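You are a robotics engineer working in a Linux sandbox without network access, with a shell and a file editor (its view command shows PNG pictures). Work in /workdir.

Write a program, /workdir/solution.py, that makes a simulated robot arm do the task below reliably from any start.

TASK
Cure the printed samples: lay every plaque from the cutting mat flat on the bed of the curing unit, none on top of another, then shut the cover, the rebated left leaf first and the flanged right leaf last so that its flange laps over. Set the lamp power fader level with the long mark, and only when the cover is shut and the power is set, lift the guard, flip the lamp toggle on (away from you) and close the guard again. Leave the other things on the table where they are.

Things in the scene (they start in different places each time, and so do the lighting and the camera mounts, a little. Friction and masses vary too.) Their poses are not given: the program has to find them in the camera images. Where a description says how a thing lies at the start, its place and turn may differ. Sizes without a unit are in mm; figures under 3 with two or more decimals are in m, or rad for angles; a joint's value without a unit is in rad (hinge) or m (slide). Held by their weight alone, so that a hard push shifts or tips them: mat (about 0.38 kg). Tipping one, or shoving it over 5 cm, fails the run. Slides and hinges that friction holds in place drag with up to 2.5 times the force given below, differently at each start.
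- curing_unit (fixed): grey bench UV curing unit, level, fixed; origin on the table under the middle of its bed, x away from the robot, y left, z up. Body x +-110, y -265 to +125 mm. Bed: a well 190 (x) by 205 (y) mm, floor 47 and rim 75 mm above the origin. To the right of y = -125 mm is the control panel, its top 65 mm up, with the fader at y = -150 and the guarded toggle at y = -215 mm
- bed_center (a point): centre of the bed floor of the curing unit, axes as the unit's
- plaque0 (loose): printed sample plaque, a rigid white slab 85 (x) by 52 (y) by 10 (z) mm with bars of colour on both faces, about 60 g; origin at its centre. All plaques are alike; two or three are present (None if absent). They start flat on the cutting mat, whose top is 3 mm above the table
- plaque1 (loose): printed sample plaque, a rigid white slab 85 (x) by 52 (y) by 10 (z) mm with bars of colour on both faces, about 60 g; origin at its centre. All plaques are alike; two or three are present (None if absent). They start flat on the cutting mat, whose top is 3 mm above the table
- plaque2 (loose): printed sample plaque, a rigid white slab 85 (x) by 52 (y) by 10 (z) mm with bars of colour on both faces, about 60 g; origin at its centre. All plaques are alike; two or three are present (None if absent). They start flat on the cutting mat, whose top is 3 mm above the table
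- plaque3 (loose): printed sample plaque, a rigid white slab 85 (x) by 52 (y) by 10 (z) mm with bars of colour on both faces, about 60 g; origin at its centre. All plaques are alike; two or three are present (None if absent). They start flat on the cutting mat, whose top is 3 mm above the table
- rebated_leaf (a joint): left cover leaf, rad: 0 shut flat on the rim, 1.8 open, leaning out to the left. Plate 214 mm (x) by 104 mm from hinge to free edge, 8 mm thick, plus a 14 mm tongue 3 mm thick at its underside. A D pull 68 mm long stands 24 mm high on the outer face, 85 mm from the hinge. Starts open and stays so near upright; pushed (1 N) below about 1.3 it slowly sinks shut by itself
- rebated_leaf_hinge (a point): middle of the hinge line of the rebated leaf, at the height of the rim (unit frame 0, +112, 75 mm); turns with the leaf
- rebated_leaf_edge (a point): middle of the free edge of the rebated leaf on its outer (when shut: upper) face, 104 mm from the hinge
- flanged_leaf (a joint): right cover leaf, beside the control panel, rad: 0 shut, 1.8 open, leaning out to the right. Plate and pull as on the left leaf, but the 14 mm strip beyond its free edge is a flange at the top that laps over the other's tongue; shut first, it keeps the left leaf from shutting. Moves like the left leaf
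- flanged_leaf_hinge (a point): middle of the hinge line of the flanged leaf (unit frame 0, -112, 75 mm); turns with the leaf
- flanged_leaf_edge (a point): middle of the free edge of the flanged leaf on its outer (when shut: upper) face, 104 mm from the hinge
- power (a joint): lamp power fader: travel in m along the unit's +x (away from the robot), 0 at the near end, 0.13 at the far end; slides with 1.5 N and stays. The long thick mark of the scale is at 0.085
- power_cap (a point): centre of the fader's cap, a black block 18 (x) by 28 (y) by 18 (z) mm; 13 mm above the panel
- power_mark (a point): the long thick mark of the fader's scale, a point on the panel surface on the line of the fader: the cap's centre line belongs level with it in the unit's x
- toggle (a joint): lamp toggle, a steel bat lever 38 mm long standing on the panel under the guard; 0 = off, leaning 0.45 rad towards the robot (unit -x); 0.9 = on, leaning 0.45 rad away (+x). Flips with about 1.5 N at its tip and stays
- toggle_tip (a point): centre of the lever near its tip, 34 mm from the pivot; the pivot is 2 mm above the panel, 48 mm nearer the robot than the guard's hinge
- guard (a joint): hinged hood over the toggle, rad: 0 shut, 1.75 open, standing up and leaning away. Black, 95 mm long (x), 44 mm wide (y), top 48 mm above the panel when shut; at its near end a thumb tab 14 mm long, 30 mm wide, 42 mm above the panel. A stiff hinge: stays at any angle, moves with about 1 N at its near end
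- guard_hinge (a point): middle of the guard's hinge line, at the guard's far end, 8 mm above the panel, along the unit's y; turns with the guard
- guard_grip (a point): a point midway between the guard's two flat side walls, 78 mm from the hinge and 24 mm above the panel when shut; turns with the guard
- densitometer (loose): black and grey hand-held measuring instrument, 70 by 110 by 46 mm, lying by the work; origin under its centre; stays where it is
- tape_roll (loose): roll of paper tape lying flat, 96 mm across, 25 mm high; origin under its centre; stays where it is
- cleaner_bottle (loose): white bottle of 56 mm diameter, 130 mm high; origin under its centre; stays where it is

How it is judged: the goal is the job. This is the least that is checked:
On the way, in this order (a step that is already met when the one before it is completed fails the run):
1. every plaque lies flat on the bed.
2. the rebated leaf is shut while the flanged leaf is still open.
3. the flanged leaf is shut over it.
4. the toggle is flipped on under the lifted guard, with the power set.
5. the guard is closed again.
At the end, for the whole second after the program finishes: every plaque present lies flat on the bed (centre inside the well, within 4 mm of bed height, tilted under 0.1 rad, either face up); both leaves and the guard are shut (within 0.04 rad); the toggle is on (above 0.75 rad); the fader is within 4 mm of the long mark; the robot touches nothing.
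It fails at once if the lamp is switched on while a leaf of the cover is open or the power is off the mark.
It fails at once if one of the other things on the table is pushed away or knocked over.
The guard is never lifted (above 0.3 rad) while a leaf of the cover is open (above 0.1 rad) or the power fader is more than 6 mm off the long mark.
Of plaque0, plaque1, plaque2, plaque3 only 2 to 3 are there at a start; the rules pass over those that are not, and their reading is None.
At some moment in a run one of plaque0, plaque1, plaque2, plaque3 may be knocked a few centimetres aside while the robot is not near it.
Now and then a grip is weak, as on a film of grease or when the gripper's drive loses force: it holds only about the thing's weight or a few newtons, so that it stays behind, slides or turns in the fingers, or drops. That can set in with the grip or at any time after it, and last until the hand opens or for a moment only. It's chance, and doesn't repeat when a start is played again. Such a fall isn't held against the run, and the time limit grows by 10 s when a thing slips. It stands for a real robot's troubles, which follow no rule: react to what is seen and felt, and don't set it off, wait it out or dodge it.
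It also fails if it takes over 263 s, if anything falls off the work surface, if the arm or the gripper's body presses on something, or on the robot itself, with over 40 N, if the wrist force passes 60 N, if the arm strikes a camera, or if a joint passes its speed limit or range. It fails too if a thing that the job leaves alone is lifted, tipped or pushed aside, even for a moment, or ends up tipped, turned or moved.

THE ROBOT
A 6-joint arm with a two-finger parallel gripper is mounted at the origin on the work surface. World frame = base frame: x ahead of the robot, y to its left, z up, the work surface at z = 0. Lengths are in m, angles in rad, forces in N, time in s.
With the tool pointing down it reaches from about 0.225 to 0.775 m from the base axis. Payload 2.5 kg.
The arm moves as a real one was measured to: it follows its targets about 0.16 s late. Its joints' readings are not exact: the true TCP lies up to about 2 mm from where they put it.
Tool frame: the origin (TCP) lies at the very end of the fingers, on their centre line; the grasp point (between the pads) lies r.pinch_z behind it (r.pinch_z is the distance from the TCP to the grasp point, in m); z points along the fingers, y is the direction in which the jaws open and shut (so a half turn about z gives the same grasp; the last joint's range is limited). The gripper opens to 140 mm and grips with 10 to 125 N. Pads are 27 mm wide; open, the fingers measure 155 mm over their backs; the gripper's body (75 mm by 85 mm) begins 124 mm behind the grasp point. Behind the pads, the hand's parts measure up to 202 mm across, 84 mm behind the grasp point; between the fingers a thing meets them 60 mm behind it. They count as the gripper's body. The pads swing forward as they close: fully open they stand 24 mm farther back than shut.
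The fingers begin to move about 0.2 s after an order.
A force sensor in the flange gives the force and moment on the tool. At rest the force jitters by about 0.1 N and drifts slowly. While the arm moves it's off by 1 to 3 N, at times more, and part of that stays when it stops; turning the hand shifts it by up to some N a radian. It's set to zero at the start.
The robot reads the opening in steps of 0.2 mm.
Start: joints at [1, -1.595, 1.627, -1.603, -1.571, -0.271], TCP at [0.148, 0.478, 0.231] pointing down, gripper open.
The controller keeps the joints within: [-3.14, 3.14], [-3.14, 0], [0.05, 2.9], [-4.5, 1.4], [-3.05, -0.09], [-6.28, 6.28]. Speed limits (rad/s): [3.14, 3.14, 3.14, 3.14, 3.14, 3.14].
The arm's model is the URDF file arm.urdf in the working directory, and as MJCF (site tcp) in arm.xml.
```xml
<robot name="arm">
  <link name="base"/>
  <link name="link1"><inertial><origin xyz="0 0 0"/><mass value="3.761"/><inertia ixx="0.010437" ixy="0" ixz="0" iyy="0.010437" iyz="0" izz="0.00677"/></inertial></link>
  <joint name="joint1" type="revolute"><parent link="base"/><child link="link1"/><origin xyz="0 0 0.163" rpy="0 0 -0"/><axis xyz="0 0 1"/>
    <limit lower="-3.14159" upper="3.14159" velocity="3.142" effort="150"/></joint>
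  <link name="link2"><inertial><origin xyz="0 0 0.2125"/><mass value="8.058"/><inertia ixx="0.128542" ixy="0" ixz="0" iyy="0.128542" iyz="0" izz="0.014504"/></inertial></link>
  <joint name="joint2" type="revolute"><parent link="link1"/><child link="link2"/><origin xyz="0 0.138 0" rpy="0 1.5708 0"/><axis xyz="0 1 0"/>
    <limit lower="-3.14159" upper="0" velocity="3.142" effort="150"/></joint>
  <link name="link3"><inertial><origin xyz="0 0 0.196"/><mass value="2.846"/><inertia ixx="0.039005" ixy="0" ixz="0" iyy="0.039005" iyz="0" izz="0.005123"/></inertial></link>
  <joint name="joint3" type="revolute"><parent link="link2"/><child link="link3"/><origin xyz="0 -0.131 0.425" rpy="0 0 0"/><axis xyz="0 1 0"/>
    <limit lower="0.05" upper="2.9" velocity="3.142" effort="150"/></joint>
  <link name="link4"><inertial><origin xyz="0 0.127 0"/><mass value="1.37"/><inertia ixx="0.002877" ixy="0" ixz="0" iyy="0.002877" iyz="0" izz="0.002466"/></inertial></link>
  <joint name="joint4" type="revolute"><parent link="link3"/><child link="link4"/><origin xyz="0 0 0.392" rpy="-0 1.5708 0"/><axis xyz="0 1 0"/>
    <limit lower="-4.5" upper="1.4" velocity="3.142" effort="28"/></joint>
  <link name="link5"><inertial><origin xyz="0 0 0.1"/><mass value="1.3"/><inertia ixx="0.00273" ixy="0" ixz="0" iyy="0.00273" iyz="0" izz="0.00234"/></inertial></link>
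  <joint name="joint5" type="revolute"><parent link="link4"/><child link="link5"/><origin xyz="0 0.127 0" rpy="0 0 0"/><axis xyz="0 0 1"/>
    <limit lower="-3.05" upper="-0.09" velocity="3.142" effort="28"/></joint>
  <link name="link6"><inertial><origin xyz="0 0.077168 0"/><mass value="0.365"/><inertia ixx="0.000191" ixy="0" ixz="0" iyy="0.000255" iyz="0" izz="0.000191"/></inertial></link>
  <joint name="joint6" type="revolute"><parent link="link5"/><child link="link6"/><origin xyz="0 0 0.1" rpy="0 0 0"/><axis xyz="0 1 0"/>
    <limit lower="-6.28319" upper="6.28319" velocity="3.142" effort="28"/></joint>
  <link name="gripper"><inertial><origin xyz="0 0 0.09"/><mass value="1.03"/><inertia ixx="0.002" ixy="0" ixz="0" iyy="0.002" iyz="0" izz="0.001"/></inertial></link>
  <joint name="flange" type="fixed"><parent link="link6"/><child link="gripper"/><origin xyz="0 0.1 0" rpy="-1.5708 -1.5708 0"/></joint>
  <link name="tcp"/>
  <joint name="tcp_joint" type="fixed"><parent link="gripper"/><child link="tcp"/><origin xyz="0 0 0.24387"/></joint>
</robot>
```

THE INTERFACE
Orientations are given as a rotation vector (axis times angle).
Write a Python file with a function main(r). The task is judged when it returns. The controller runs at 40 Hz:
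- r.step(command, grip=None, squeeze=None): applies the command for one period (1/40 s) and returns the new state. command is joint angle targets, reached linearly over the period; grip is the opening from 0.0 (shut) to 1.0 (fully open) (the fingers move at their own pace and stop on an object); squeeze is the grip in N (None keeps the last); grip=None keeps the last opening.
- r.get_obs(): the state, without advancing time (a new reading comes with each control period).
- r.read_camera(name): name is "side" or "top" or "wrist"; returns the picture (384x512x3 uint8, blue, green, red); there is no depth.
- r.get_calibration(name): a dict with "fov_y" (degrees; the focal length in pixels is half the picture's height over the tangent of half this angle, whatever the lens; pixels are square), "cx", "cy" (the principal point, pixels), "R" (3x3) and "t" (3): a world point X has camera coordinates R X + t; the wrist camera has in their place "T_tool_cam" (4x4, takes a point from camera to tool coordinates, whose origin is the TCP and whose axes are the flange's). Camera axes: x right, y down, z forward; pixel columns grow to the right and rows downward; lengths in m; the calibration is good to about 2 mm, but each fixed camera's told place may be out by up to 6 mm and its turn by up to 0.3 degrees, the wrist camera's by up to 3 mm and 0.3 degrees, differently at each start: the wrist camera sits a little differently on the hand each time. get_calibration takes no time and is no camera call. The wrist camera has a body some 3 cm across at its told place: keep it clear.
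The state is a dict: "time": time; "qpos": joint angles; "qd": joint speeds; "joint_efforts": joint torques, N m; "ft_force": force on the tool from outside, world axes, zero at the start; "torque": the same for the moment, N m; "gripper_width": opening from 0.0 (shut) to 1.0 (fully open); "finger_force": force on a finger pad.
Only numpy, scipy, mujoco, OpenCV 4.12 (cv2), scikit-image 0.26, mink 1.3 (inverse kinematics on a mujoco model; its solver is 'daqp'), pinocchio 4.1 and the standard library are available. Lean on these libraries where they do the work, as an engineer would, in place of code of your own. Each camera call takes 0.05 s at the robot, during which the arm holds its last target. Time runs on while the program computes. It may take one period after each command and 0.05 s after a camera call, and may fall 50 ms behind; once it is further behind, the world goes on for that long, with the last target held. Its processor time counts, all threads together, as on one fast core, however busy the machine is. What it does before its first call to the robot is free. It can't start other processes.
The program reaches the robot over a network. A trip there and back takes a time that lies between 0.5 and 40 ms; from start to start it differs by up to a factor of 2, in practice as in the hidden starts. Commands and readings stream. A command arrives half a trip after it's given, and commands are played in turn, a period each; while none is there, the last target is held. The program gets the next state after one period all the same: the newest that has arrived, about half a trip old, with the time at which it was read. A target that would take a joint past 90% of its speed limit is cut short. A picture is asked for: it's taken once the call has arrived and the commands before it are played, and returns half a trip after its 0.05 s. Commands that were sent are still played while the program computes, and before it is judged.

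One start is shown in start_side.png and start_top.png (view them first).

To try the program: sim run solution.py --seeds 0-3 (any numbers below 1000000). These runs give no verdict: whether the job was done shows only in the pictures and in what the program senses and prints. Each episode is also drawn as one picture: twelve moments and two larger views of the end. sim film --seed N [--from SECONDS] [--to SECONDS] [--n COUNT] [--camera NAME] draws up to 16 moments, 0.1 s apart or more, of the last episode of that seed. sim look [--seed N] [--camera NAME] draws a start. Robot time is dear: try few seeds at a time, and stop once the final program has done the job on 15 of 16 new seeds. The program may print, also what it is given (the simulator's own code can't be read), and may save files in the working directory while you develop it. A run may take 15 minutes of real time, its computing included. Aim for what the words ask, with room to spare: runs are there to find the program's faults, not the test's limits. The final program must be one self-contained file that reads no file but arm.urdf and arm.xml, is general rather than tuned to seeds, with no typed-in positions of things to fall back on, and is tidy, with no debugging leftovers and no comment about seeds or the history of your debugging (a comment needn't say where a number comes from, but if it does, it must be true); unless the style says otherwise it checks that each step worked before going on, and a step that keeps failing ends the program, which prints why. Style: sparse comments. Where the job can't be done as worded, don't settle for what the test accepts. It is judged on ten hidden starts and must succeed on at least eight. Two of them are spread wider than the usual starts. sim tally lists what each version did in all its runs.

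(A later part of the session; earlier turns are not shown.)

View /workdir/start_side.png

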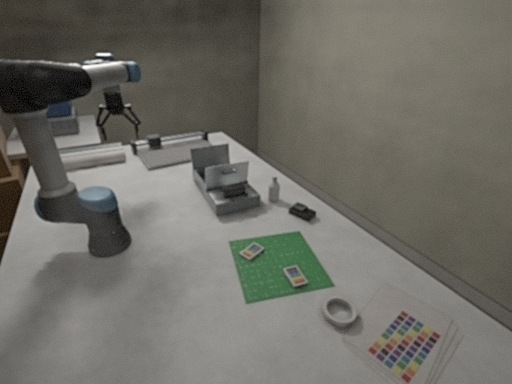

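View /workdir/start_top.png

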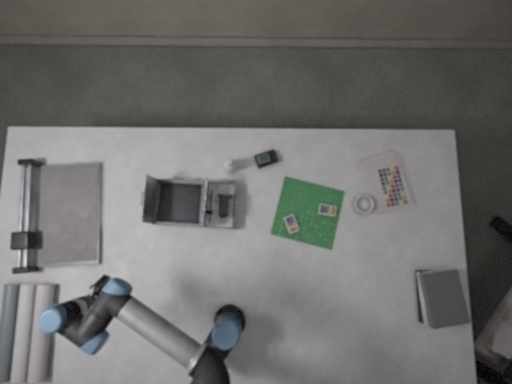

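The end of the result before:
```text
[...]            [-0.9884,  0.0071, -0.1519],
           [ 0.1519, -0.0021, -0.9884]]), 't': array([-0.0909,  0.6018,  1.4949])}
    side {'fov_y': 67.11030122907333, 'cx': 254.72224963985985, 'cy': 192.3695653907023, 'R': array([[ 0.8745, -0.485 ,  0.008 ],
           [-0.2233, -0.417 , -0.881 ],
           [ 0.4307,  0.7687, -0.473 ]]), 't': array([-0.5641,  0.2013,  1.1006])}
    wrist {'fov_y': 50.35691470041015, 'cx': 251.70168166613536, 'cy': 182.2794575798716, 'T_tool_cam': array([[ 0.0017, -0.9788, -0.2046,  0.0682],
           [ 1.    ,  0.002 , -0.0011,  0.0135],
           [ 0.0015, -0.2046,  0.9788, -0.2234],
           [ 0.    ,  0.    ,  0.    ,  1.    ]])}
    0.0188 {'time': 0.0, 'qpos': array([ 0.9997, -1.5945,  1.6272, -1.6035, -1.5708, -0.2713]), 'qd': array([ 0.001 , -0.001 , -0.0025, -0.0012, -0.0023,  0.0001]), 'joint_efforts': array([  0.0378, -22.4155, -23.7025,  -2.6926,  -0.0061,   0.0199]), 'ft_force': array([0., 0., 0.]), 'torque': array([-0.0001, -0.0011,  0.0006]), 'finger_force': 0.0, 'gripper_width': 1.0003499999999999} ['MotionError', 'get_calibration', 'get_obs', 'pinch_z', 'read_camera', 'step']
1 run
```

```bash
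cd /workdir; cat > dev/base.py <<'E'
import numpy as np, cv2, mujoco, mink, pickle
from scipy.spatial.transform import Rotation as Rot, Slerp
DT=1/40
class Arm:
    def __init__(s,r):
        s.r=r; s.model=mujoco.MjModel.from_xml_path('arm.xml'); s.cfg=mink.Configuration(s.model)
        s.task=mink.FrameTask('tcp','site',1.0,0.3,lm_damping=1e-6)
        s.obs=r.get_obs(); s.q=np.array(s.obs['qpos']); s.p,s.R=s.fk(s.q)
    def fk(s,q):
        s.cfg.update(q); T=s.cfg.get_transform_frame_to_world('tcp','site').as_matrix(); return T[:3,3].copy(),T[:3,:3].copy()
    def ik(s,p,R,q):
        s.cfg.update(q); s.task.set_target(mink.SE3.from_rotation_and_translation(mink.SO3.from_matrix(R),p))
        for i in range(30):
            s.cfg.integrate_inplace(mink.solve_ik(s.cfg,[s.task],1.0,'daqp',1e-9),1.0)
            if np.abs(s.task.compute_error(s.cfg)).max()<2e-5: break
        return s.cfg.q.copy()
    def wait(s,t,**k):
        for i in range(int(round(t/DT))): s.obs=s.r.step(s.q,**k)
    def move(s,p,R=None,v=0.25,w=1.2):
        p=np.array(p,float); R=s.R if R is None else R
        rv=Rot.from_matrix(R@s.R.T).as_rotvec(); p0,R0=s.p,s.R
        T=max(np.linalg.norm(p-p0)/v,np.linalg.norm(rv)/w,0.3)*1.3; n=int(T/DT)+1
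        for i in range(1,n+1):
            u=i/n; u=u*u*(3-2*u)
            s.p=p0+u*(p-p0); s.R=Rot.from_rotvec(rv*u).as_matrix()@R0
            s.q=s.ik(s.p,s.R,s.q); s.obs=s.r.step(s.q)
    def snap(s,name,cam='wrist'):
        s.wait(0.4); im=s.r.read_camera(cam); p,R=s.fk(s.obs['qpos'])
        cv2.imwrite(f'd/{name}.png',im); pickle.dump(dict(im=im,p=p,R=R,cal=s.r.get_calibration(cam),obs=s.obs),open(f'd/{name}.pk','wb'))
def down(yaw):
    c,s=np.cos(yaw),np.sin(yaw); return np.array([[c,s,0],[s,-c,0],[0,0,-1.]])
E
cat dev/base.py - > dev/e1.py <<'E'
def main(r):
    a=Arm(r); print(a.p,a.R)
    a.snap('top','top'); a.snap('side','side')
    a.move([0.2,0.45,0.33],down(0))
    for i,p in enumerate([(0.5,0.12,0.33),(0.5,0.04,0.33),(0.5,0.14,0.22),(0.5,-0.05,0.2),(0.42,-0.26,0.25),(0.42,-0.26,0.12)]):
        a.move(p); a.snap(f'w{i}'); print(a.q,a.obs['qpos']-a.q,a.obs['ft_force'])
    a.move([0.45,0,0.33])
    for g in (0.5,0.25,0):
        a.wait(1.0,grip=g); a.snap(f'g{g}'); print(a.obs['gripper_width'],a.obs['finger_force'])
    a.move([0.42,-0.03,0.22],Rot.from_rotvec([0,-0.5,0]).as_matrix()@down(0)); a.snap('w6')
    a.move([0.5,-0.1,0.22],Rot.from_rotvec([0.6,0,0]).as_matrix()@down(0)); a.snap('w7')
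    a.snap('side2','side')
E
sim run dev/e1.py --seeds 0; cat > dev/mont.py <<'E'
import sys,cv2,numpy as np
n=int(sys.argv[1]); sc=float(sys.argv[2]); ims=[cv2.resize(cv2.imread(f),None,fx=sc,fy=sc,interpolation=cv2.INTER_CUBIC) for f in sys.argv[3:]]
while len(ims)%n: ims.append(ims[0]*0)
cv2.imwrite('m.png',np.vstack([np.hstack(ims[i:i+n]) for i in range(0,len(ims),n)]))
E
python3 dev/mont.py 3 1 d/w?.png d/g*.png d/side2.png
```

View /workdir/m.png

```text
seed 0: ran (21.88 s)
  peaks (forces smoothed over 0.04 s; joint_speed as a share of its limit): {'wrist_N': 2.48, 'joint_speed': 0.57}
  printed:
    [0.14766315 0.47770605 0.23119272] [[ 2.95318293e-01  9.55398925e-01  4.61408752e-06]
     [ 9.55398925e-01 -2.95318293e-01 -6.16063743e-06]
     [-4.52324193e-06  6.22764319e-06 -1.00000000e+00]]
    [-0.02809921 -1.53784383  1.31638974 -1.34934948 -1.57079266 -0.02809554] [ 7.92143403e-05 -5.21690455e-05  8.22562562e-05 -2.51705973e-06
      4.65510324e-06  1.11541049e-04] [ 5.46008118 -6.27913545 -0.23561612]
    [-0.1906016  -1.56871133  1.34785807 -1.34994972 -1.57079272 -0.19059793] [ 4.13603607e-04  7.13252284e-05 -6.60657343e-05 -2.28219744e-06
     -7.27983094e-06  5.53930334e-04] [ 6.32901559 -6.16717608 -0.46841535]
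    [ 0.01197952 -1.54638213  1.60764974 -1.63207132 -1.57079265  0.01198319] [-1.95517223e-04 -4.58688677e-05 -2.37737342e-04  3.59323270e-04
      4.65375899e-06 -2.59190370e-04] [ 5.72252395 -6.47515065  0.30056053]
    [-0.36960569 -1.58306943  1.69579898 -1.6835319  -1.5707929  -0.36960202] [ 2.21694185e-04 -6.57247301e-06 -6.97808226e-06  3.98967929e-05
     -7.09825678e-06  3.02020868e-04] [ 6.30619307 -6.47322161 -0.33076387]
    [-0.82902566 -1.60965718  1.59385929 -1.55500307 -1.57079385 -0.82902198] [ 1.85655589e-04 -3.48171672e-05  1.12708263e-04 -7.69260011e-05
     -6.15474694e-06  2.53982335e-04] [ 6.40042757 -6.62013481 -0.27218141]
    [-0.82902555 -1.56231064  1.88446912 -1.89295945 -1.57079385 -0.82902188] [ 5.54891138e-06 -7.73579230e-05 -3.49122710e-04  5.35445582e-04
      5.84520318e-06  1.87570964e-06] [ 5.95344457 -6.37916186 -0.16786919]
    0.4995 0.0
    0.24975 0.0
    0.0 0.0
seed 0 drawn, picture: /workdir/pics/film_2_0.png
1 run
```

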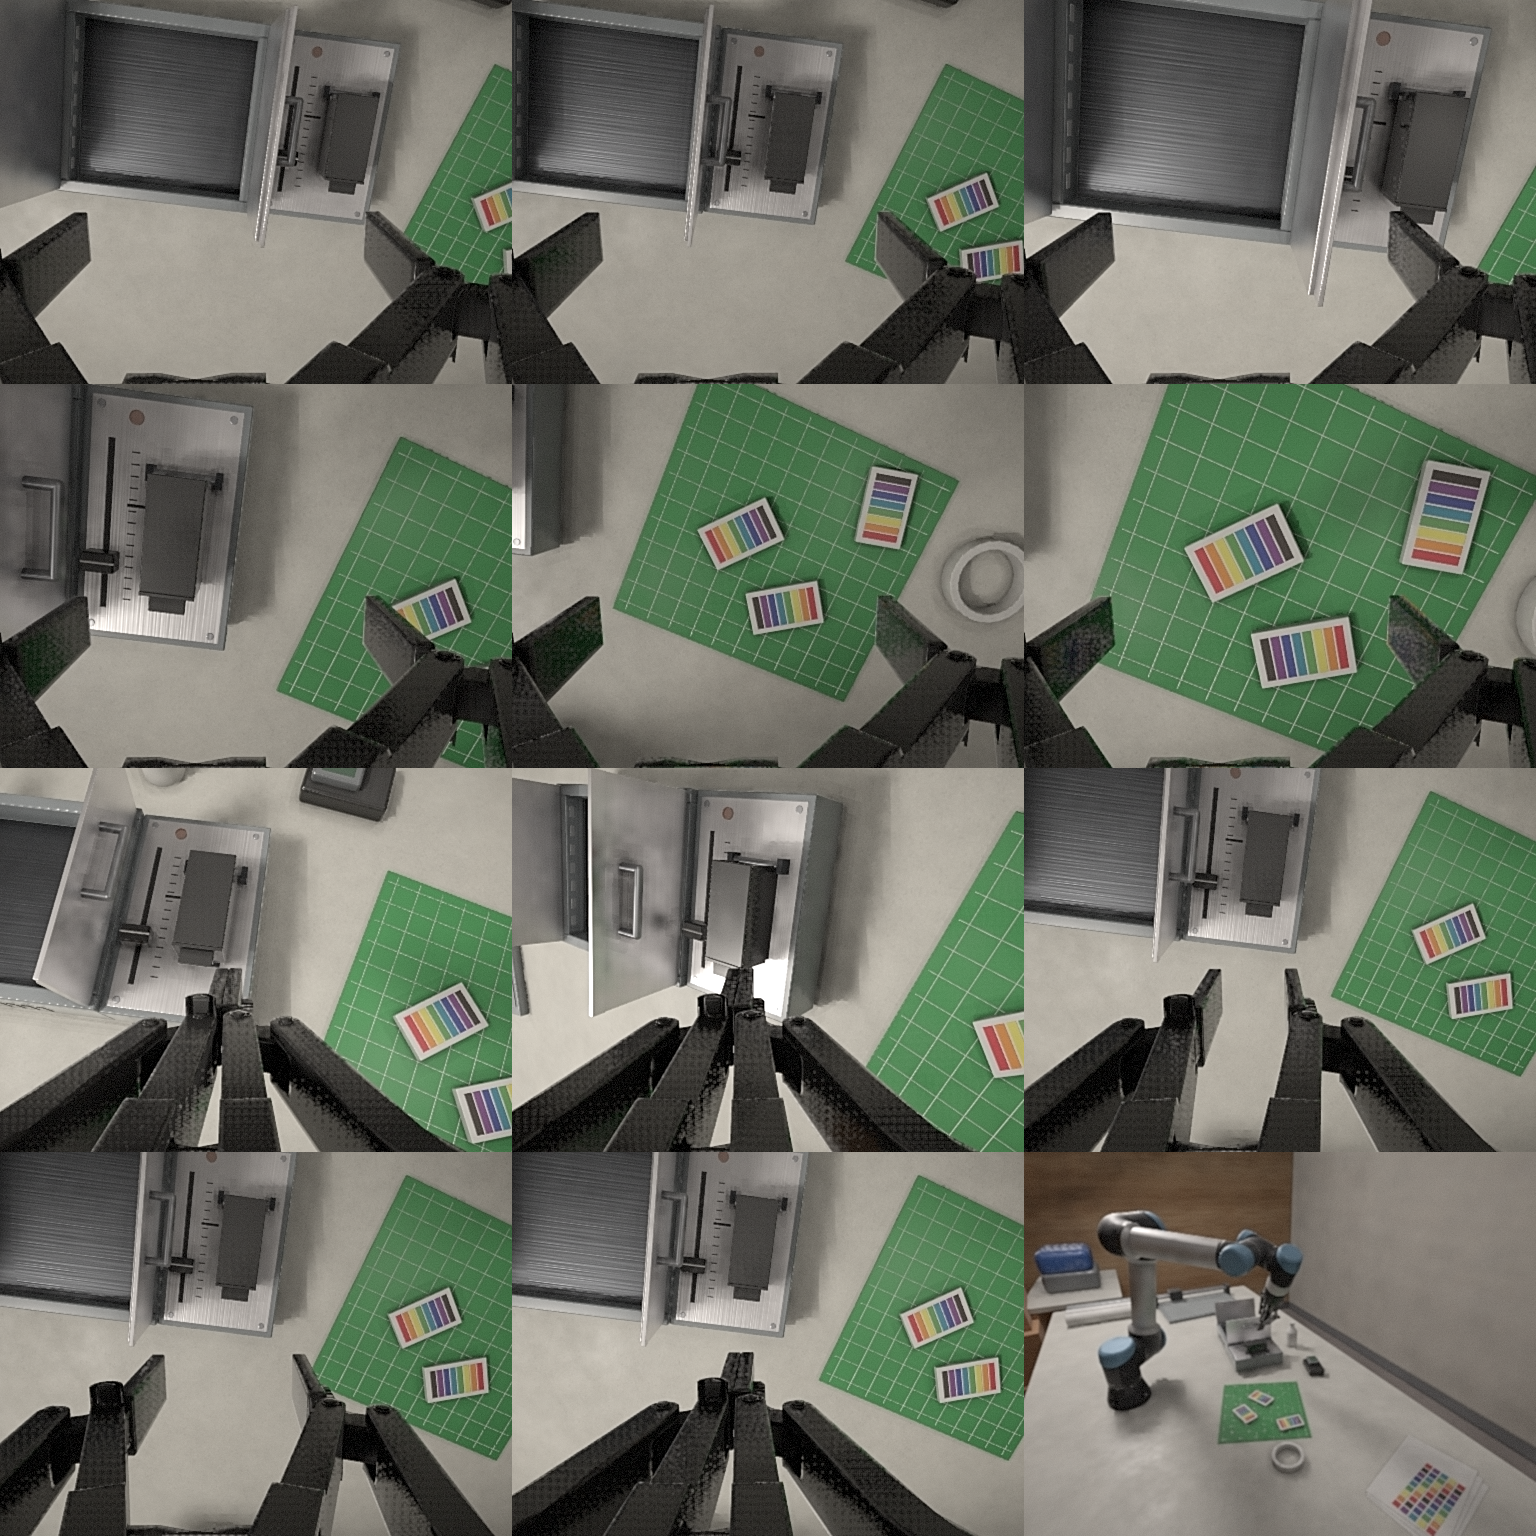

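```bash
cd /workdir; python3 dev/mont.py 2 2 d/w1.png d/w3.png d/w6.png d/w7.png; python3 -c "
import cv2
a=cv2.imread('d/top.png')[130:290,120:380]; cv2.imwrite('m2.png',cv2.resize(a,None,fx=5,fy=5,interpolation=cv2.INTER_CUBIC))"
```

View /workdir/m.png

View /workdir/m2.png

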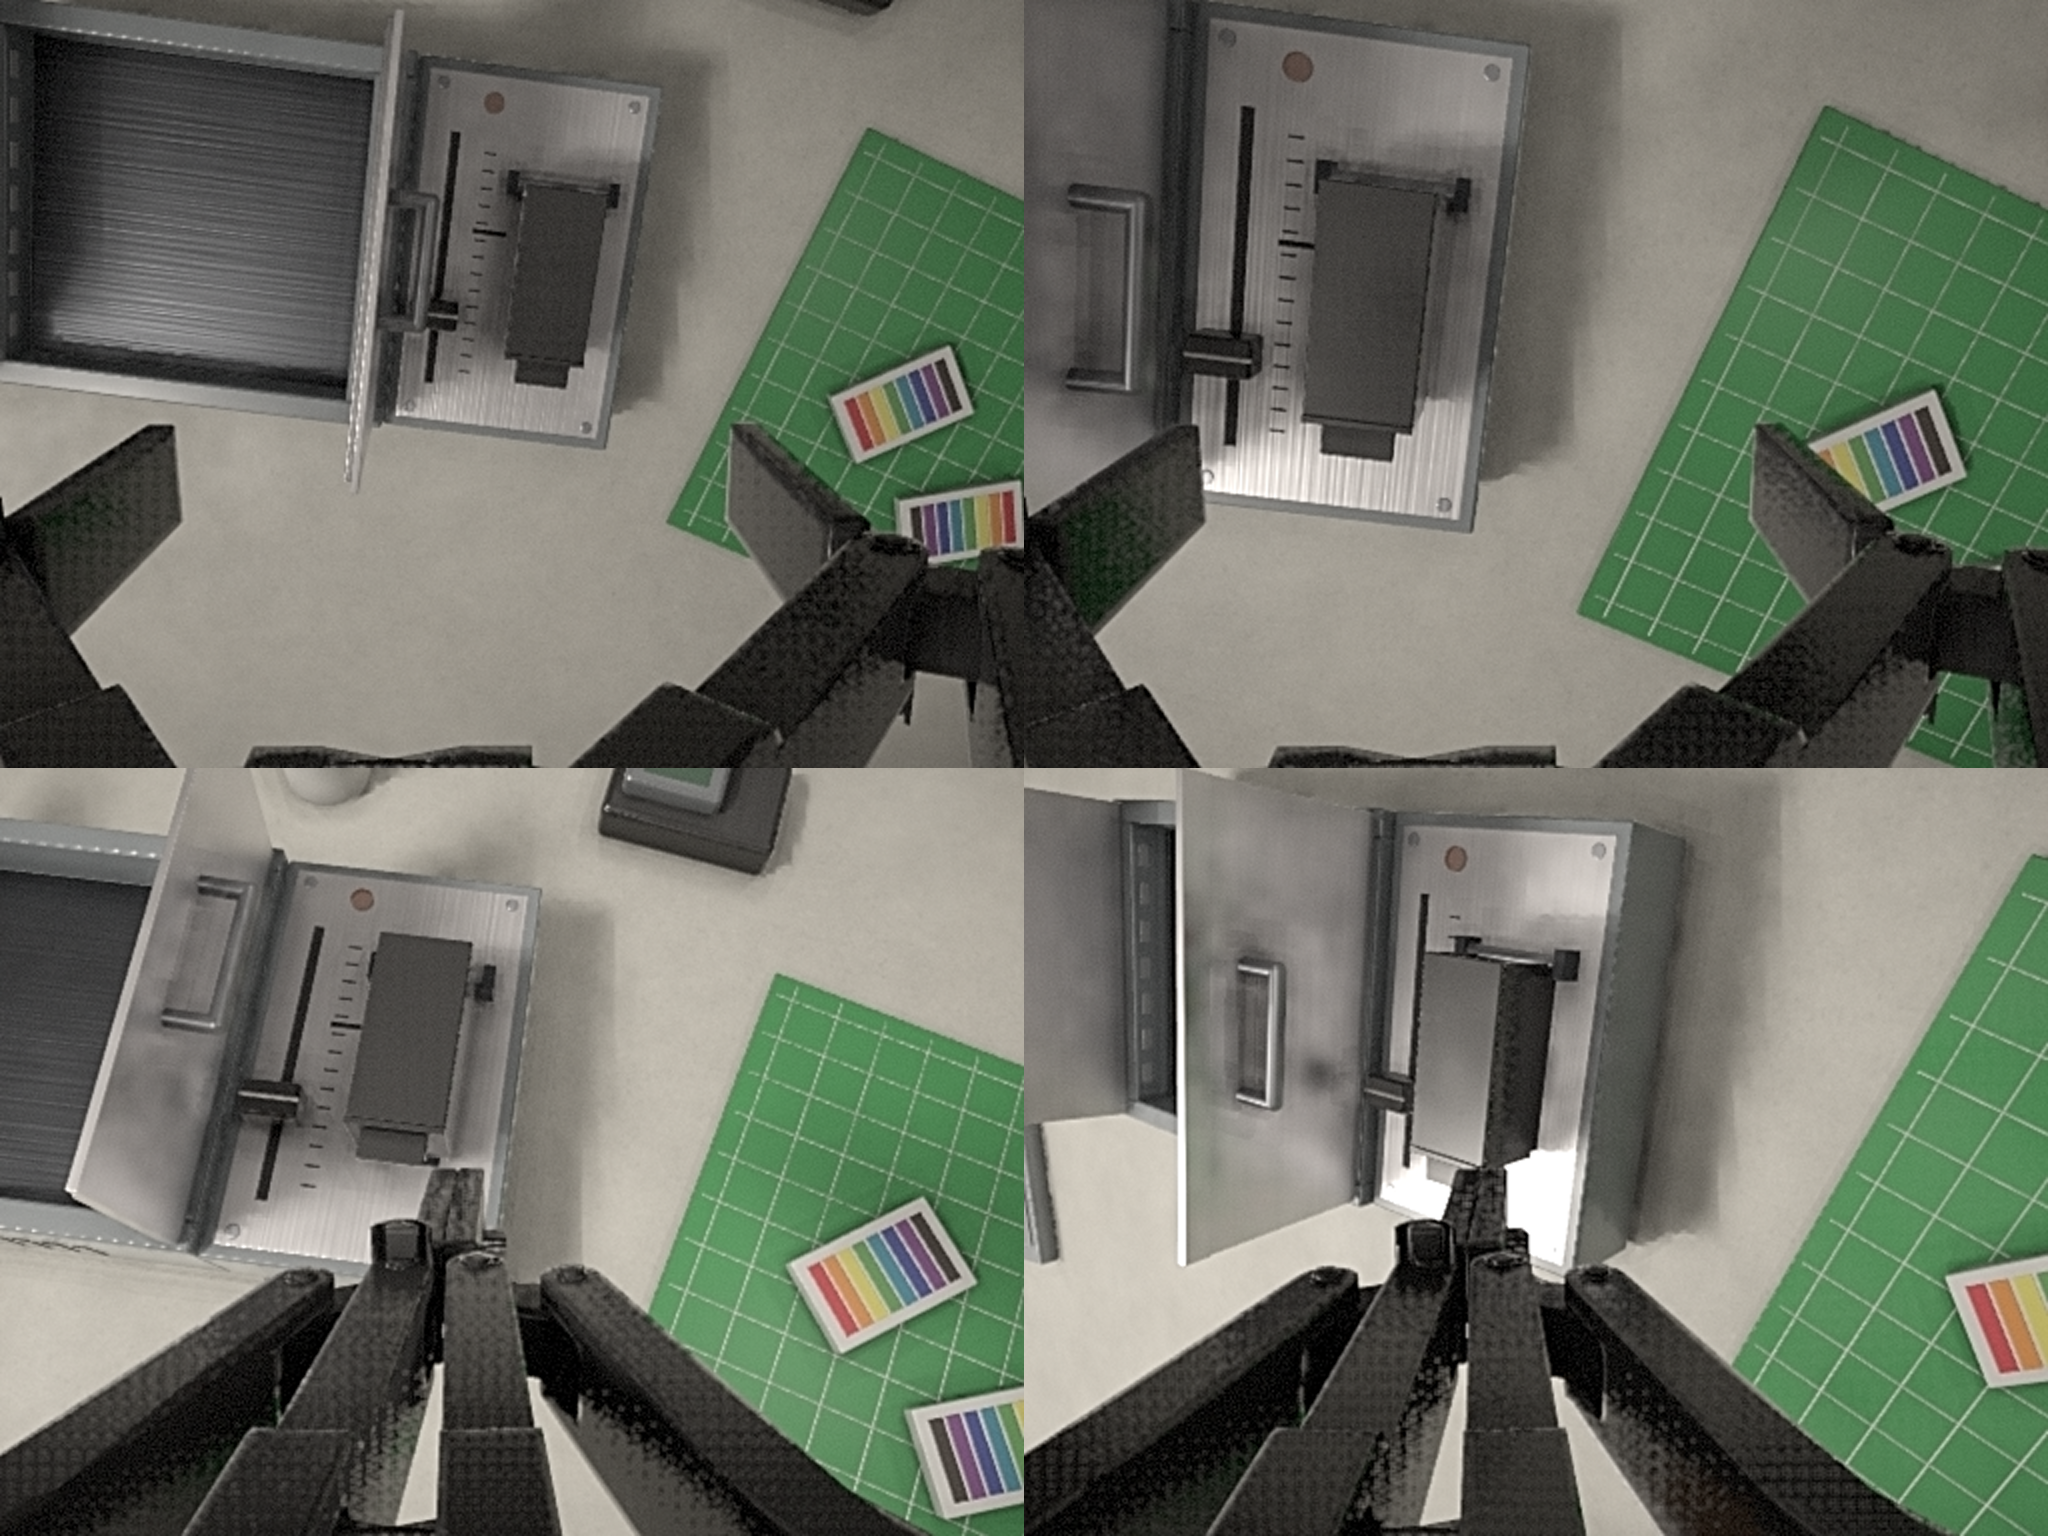

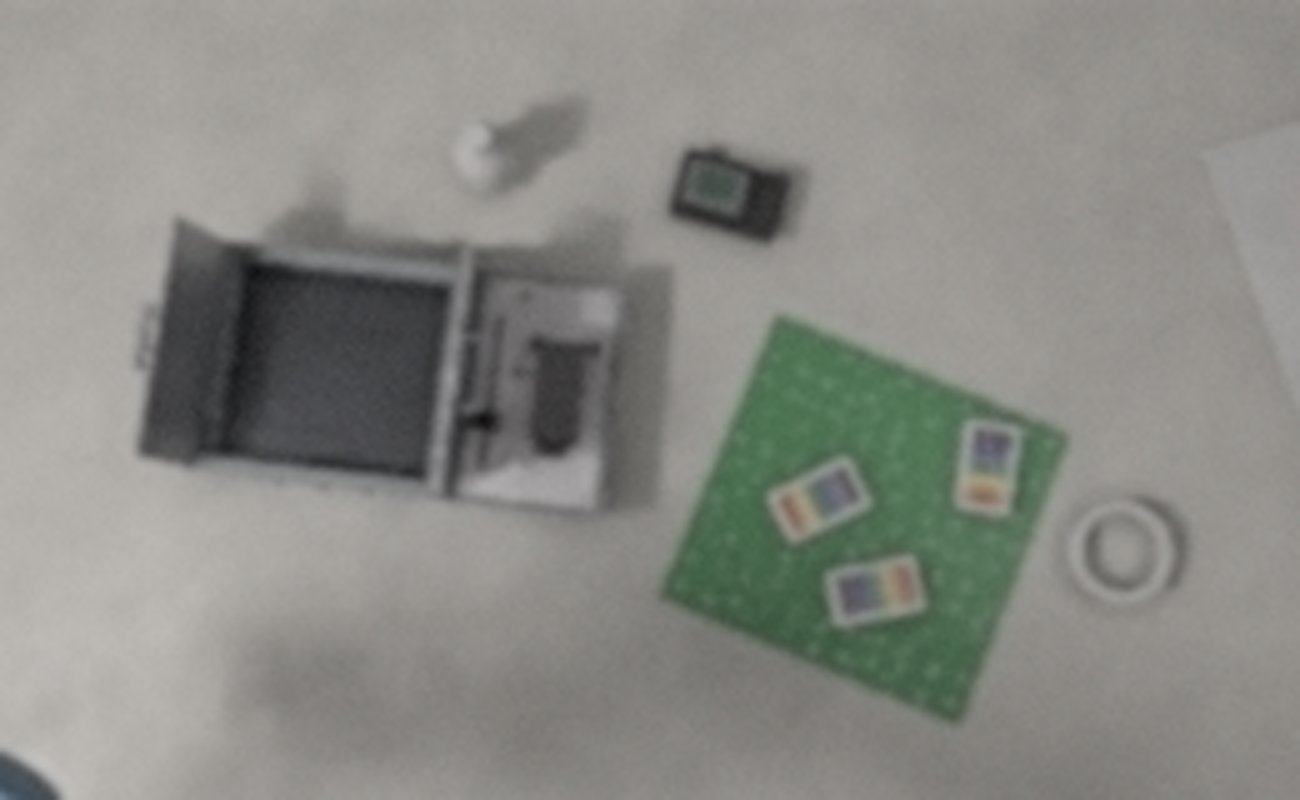

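```bash
cd /workdir; cat > dev/r1.py <<'E'
import pickle,numpy as np,cv2
from scipy.optimize import least_squares
def cam(d):
    c=d['cal']; f=192/np.tan(np.radians(c['fov_y'])/2)
    if 'R' in c: return f,c['cx'],c['cy'],c['R'],c['t']
    T=c['T_tool_cam']; Rw=d['R']@T[:3,:3]; pw=d['p']+d['R']@T[:3,3]
    return f,c['cx'],c['cy'],Rw.T,-Rw.T@pw
def proj(C,X):
    f,cx,cy,R,t=C; Y=X@R.T+t; return np.stack([f*Y[...,0]/Y[...,2]+cx,f*Y[...,1]/Y[...,2]+cy],-1)
def back(C,uv,z):
    f,cx,cy,R,t=C; d=R.T@np.array([(uv[0]-cx)/f,(uv[1]-cy)/f,1]); o=-R.T@t; return o+d*(z-o[2])/d[2]
if __name__=='__main__':
    D={n:pickle.load(open(f'd/{n}.pk','rb')) for n in ['w0','w1','w2','w3','w4','w5','w6','w7','g0']}
    C=cam(D['w1']); a=back(C,(331,44),.065); b=back(C,(302.5,224),.065); print(a,b,np.linalg.norm(a-b))
    yaw=np.arctan2(*(a-b)[1::-1]); c,s=np.cos(yaw),np.sin(yaw); Ru=np.array([[c,-s,0],[s,c,0],[0,0,1]]); o=(a+b)/2+Ru@[0,.265,-.065]; print(o,yaw)
    out=[]
    for n in ['w0','w1','w2','w3','w6','g0']:
        x,y=np.meshgrid(np.arange(.125,-.125,-.0004),np.arange(-.08,-.28,-.0004),indexing='ij')
        uv=proj(cam(D[n]),np.stack([x,y,x*0+.065],-1)@Ru.T+o).astype('f4')
        im=cv2.remap(D[n]['im'],uv[...,0],uv[...,1],cv2.INTER_CUBIC)
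        for k in range(-100,101,50): im[int((125-k)/.4),::6]=(0,255,255)
        for k in (-150,-215,-265): im[::6,int((-80-k)/.4)]=(0,255,255)
        out.append(im)
    cv2.imwrite('m.png',np.vstack([np.hstack(out[:3]),np.hstack(out[3:])]))
    out=[]
    for n in ['w4','w5']:
        x,y=np.meshgrid(np.arange(.65,.28,-.0005),np.arange(-.08,-.48,-.0005),indexing='ij')
        uv=proj(cam(D[n]),np.stack([x,y,x*0+.013],-1)).astype('f4')
        out.append(cv2.remap(D[n]['im'],uv[...,0],uv[...,1],cv2.INTER_CUBIC))
    cv2.imwrite('m2.png',np.hstack(out))
E
python3 dev/r1.py
```

View /workdir/m.png

View /workdir/m2.png

```text
[ 0.62744721 -0.06297743  0.065     ] [ 0.41308757 -0.0362657   0.065     ] 0.21601752592963694
[ 5.53036065e-01  2.13344618e-01 -2.77555756e-17] -0.1239727109534883
```

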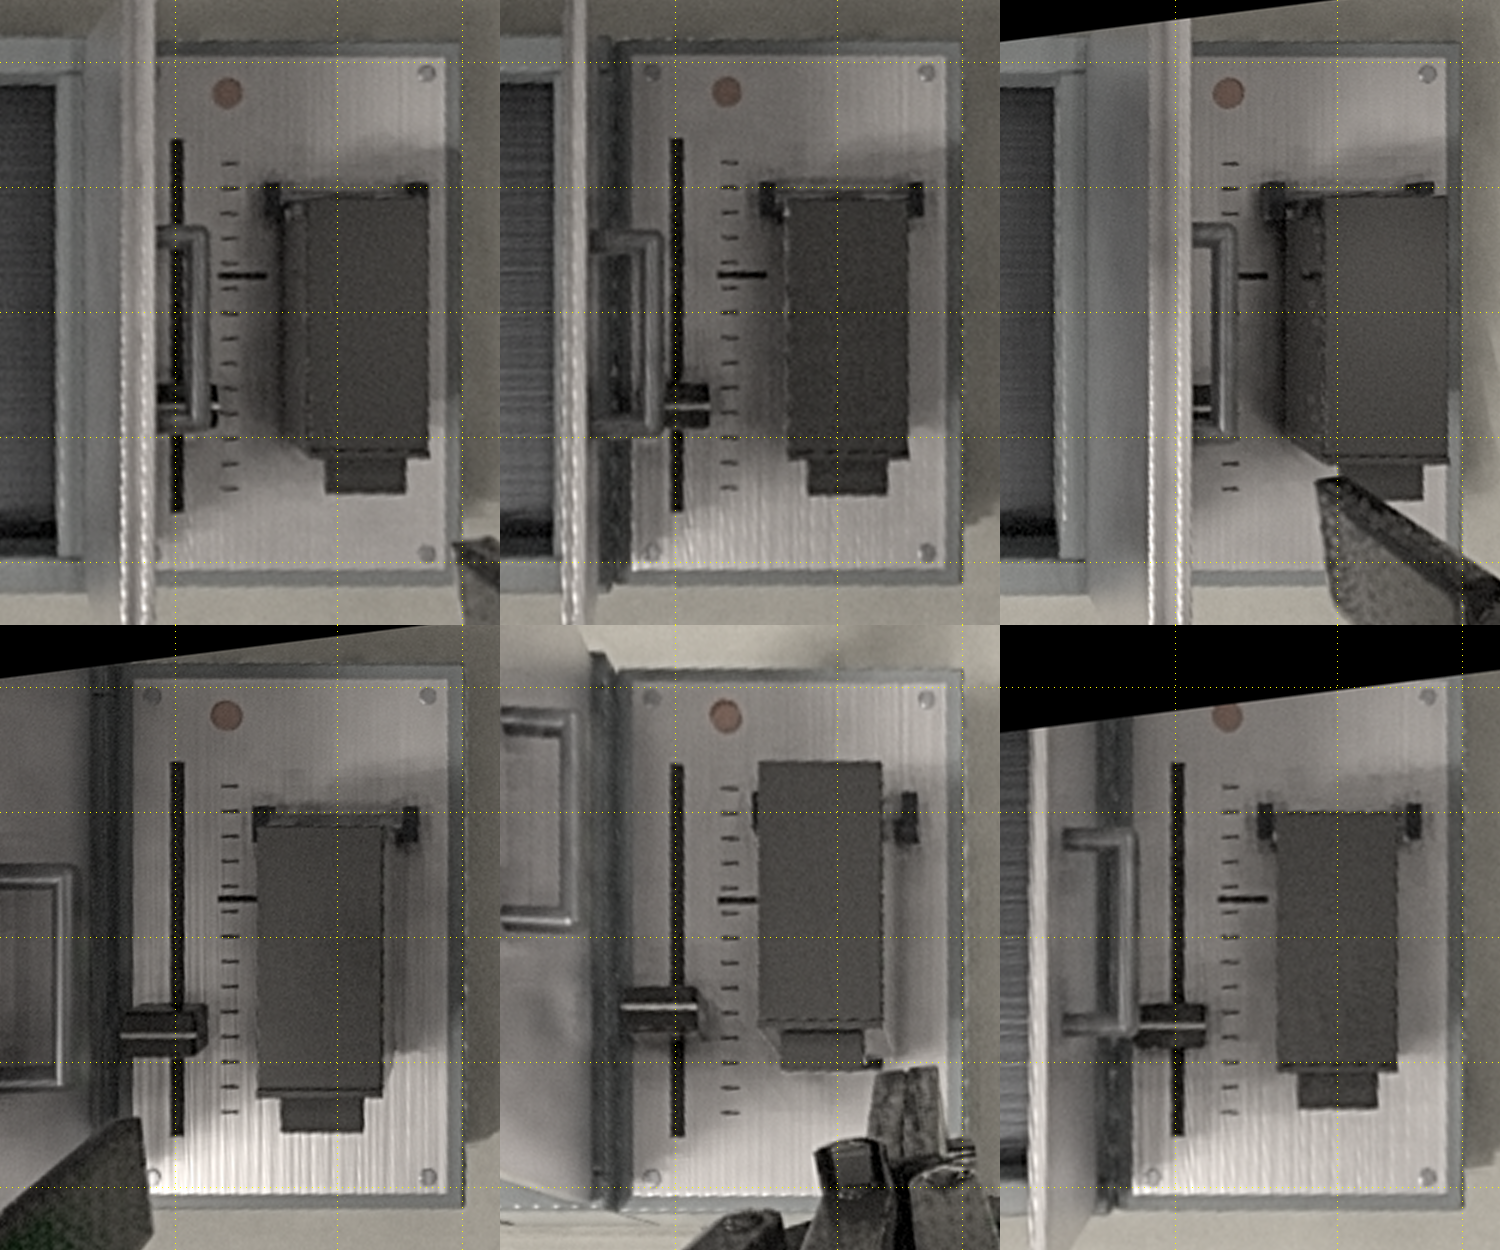

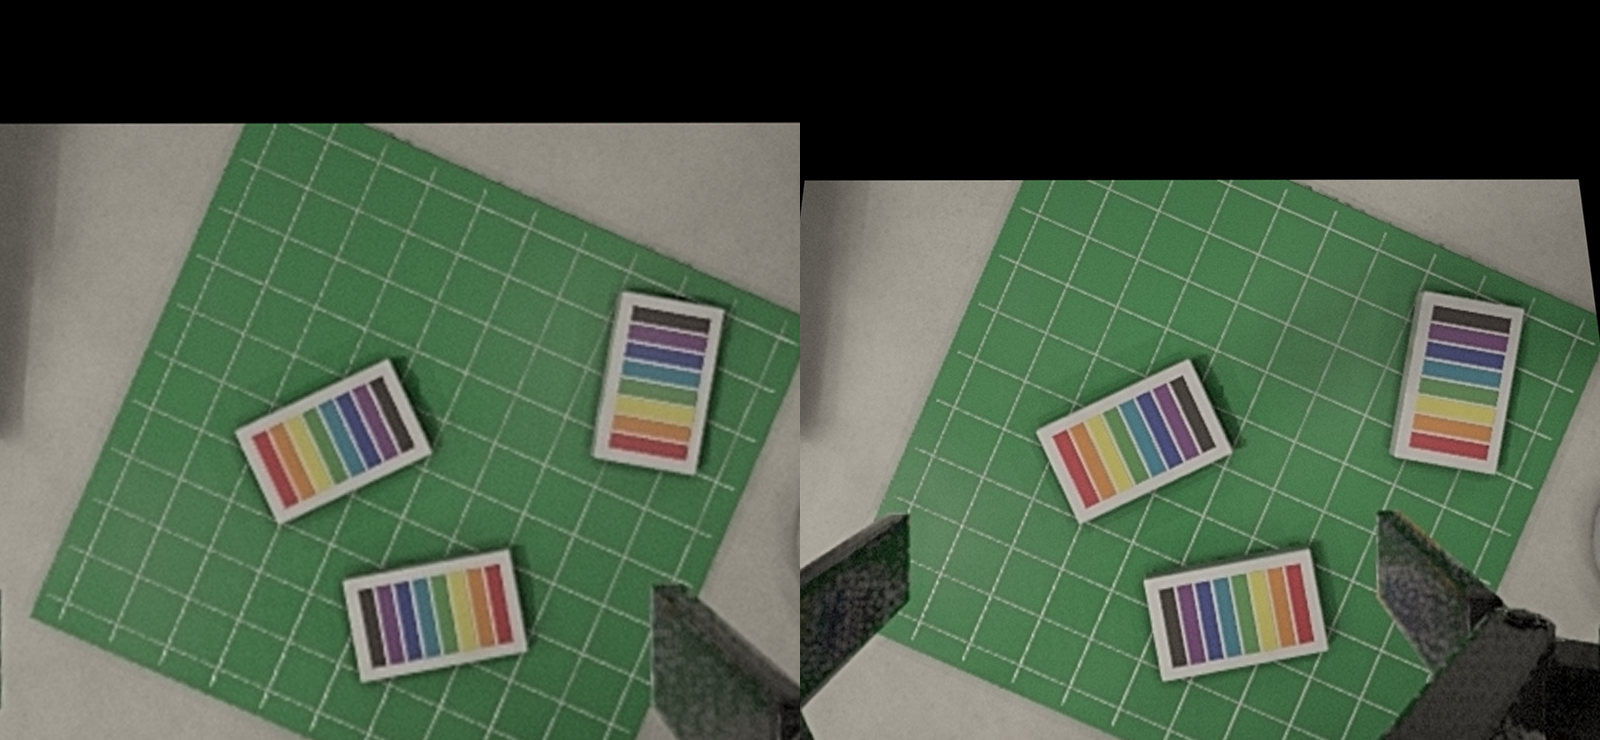

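```bash
cd /workdir; cat > dev/r2.py <<'E'
import sys; sys.path.insert(0,'dev')
from r1 import *
d=pickle.load(open('d/w5.pk','rb')); C=cam(d)
out=[]
for corners in ([(1037,432),(1189,360),(1232,452),(1081,523)],[(1326,651),(1162,681),(1144,578),(1311,549)],[(1403,461),(1423,293),(1523,307),(1498,473)]):
    P=np.array([(.65-r*.0005,-.08-(c-800)*.0005) for c,r in corners]); c=P.mean(0); ax=(P[1]+P[2]-P[0]-P[3])/2; print(np.linalg.norm(ax),np.linalg.norm(P[3]+P[2]-P[0]-P[1])/2); ax/=np.linalg.norm(ax); ay=np.array([-ax[1],ax[0]])
    v,u=np.meshgrid(np.arange(-.03,.03,.0001),np.arange(-.05,.05,.0001),indexing='ij')
    X=c+u[...,None]*ax+v[...,None]*ay; uv=proj(C,np.dstack([X,u*0+.013])).astype('f4')
    im=cv2.remap(d['im'],uv[...,0],uv[...,1],cv2.INTER_CUBIC); out.append(im)
    print([tuple(im[200:400,int(500+91*(k-3.5))-15:int(500+91*(k-3.5))+15].mean((0,1)).round().astype(int).tolist()) for k in range(8)], im[60:80,200:800].mean((0,1)))
cv2.imwrite('m.png',np.vstack(out))
E
python3 dev/r2.py
```

View /workdir/m.png

```text
0.0837623125277711 0.05065693437230486
[(77, 76, 160), (75, 121, 174), (96, 166, 175), (82, 129, 94), (129, 119, 76), (119, 79, 75), (110, 78, 110), (62, 67, 72)] [166.34516667 174.91816667 177.62716667]
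0.0840542979269948 0.05190977749904156
[(67, 66, 149), (70, 114, 166), (92, 162, 170), (81, 128, 93), (123, 113, 74), (116, 77, 73), (108, 75, 109), (61, 66, 72)] [167.388      175.43783333 179.14441667]
0.08425445092100477 0.04918142433887007
[(72, 71, 152), (75, 119, 171), (93, 162, 171), (81, 123, 93), (119, 109, 72), (104, 70, 68), (96, 69, 96), (50, 55, 59)] [143.77733333 153.5125     152.21858333]
```

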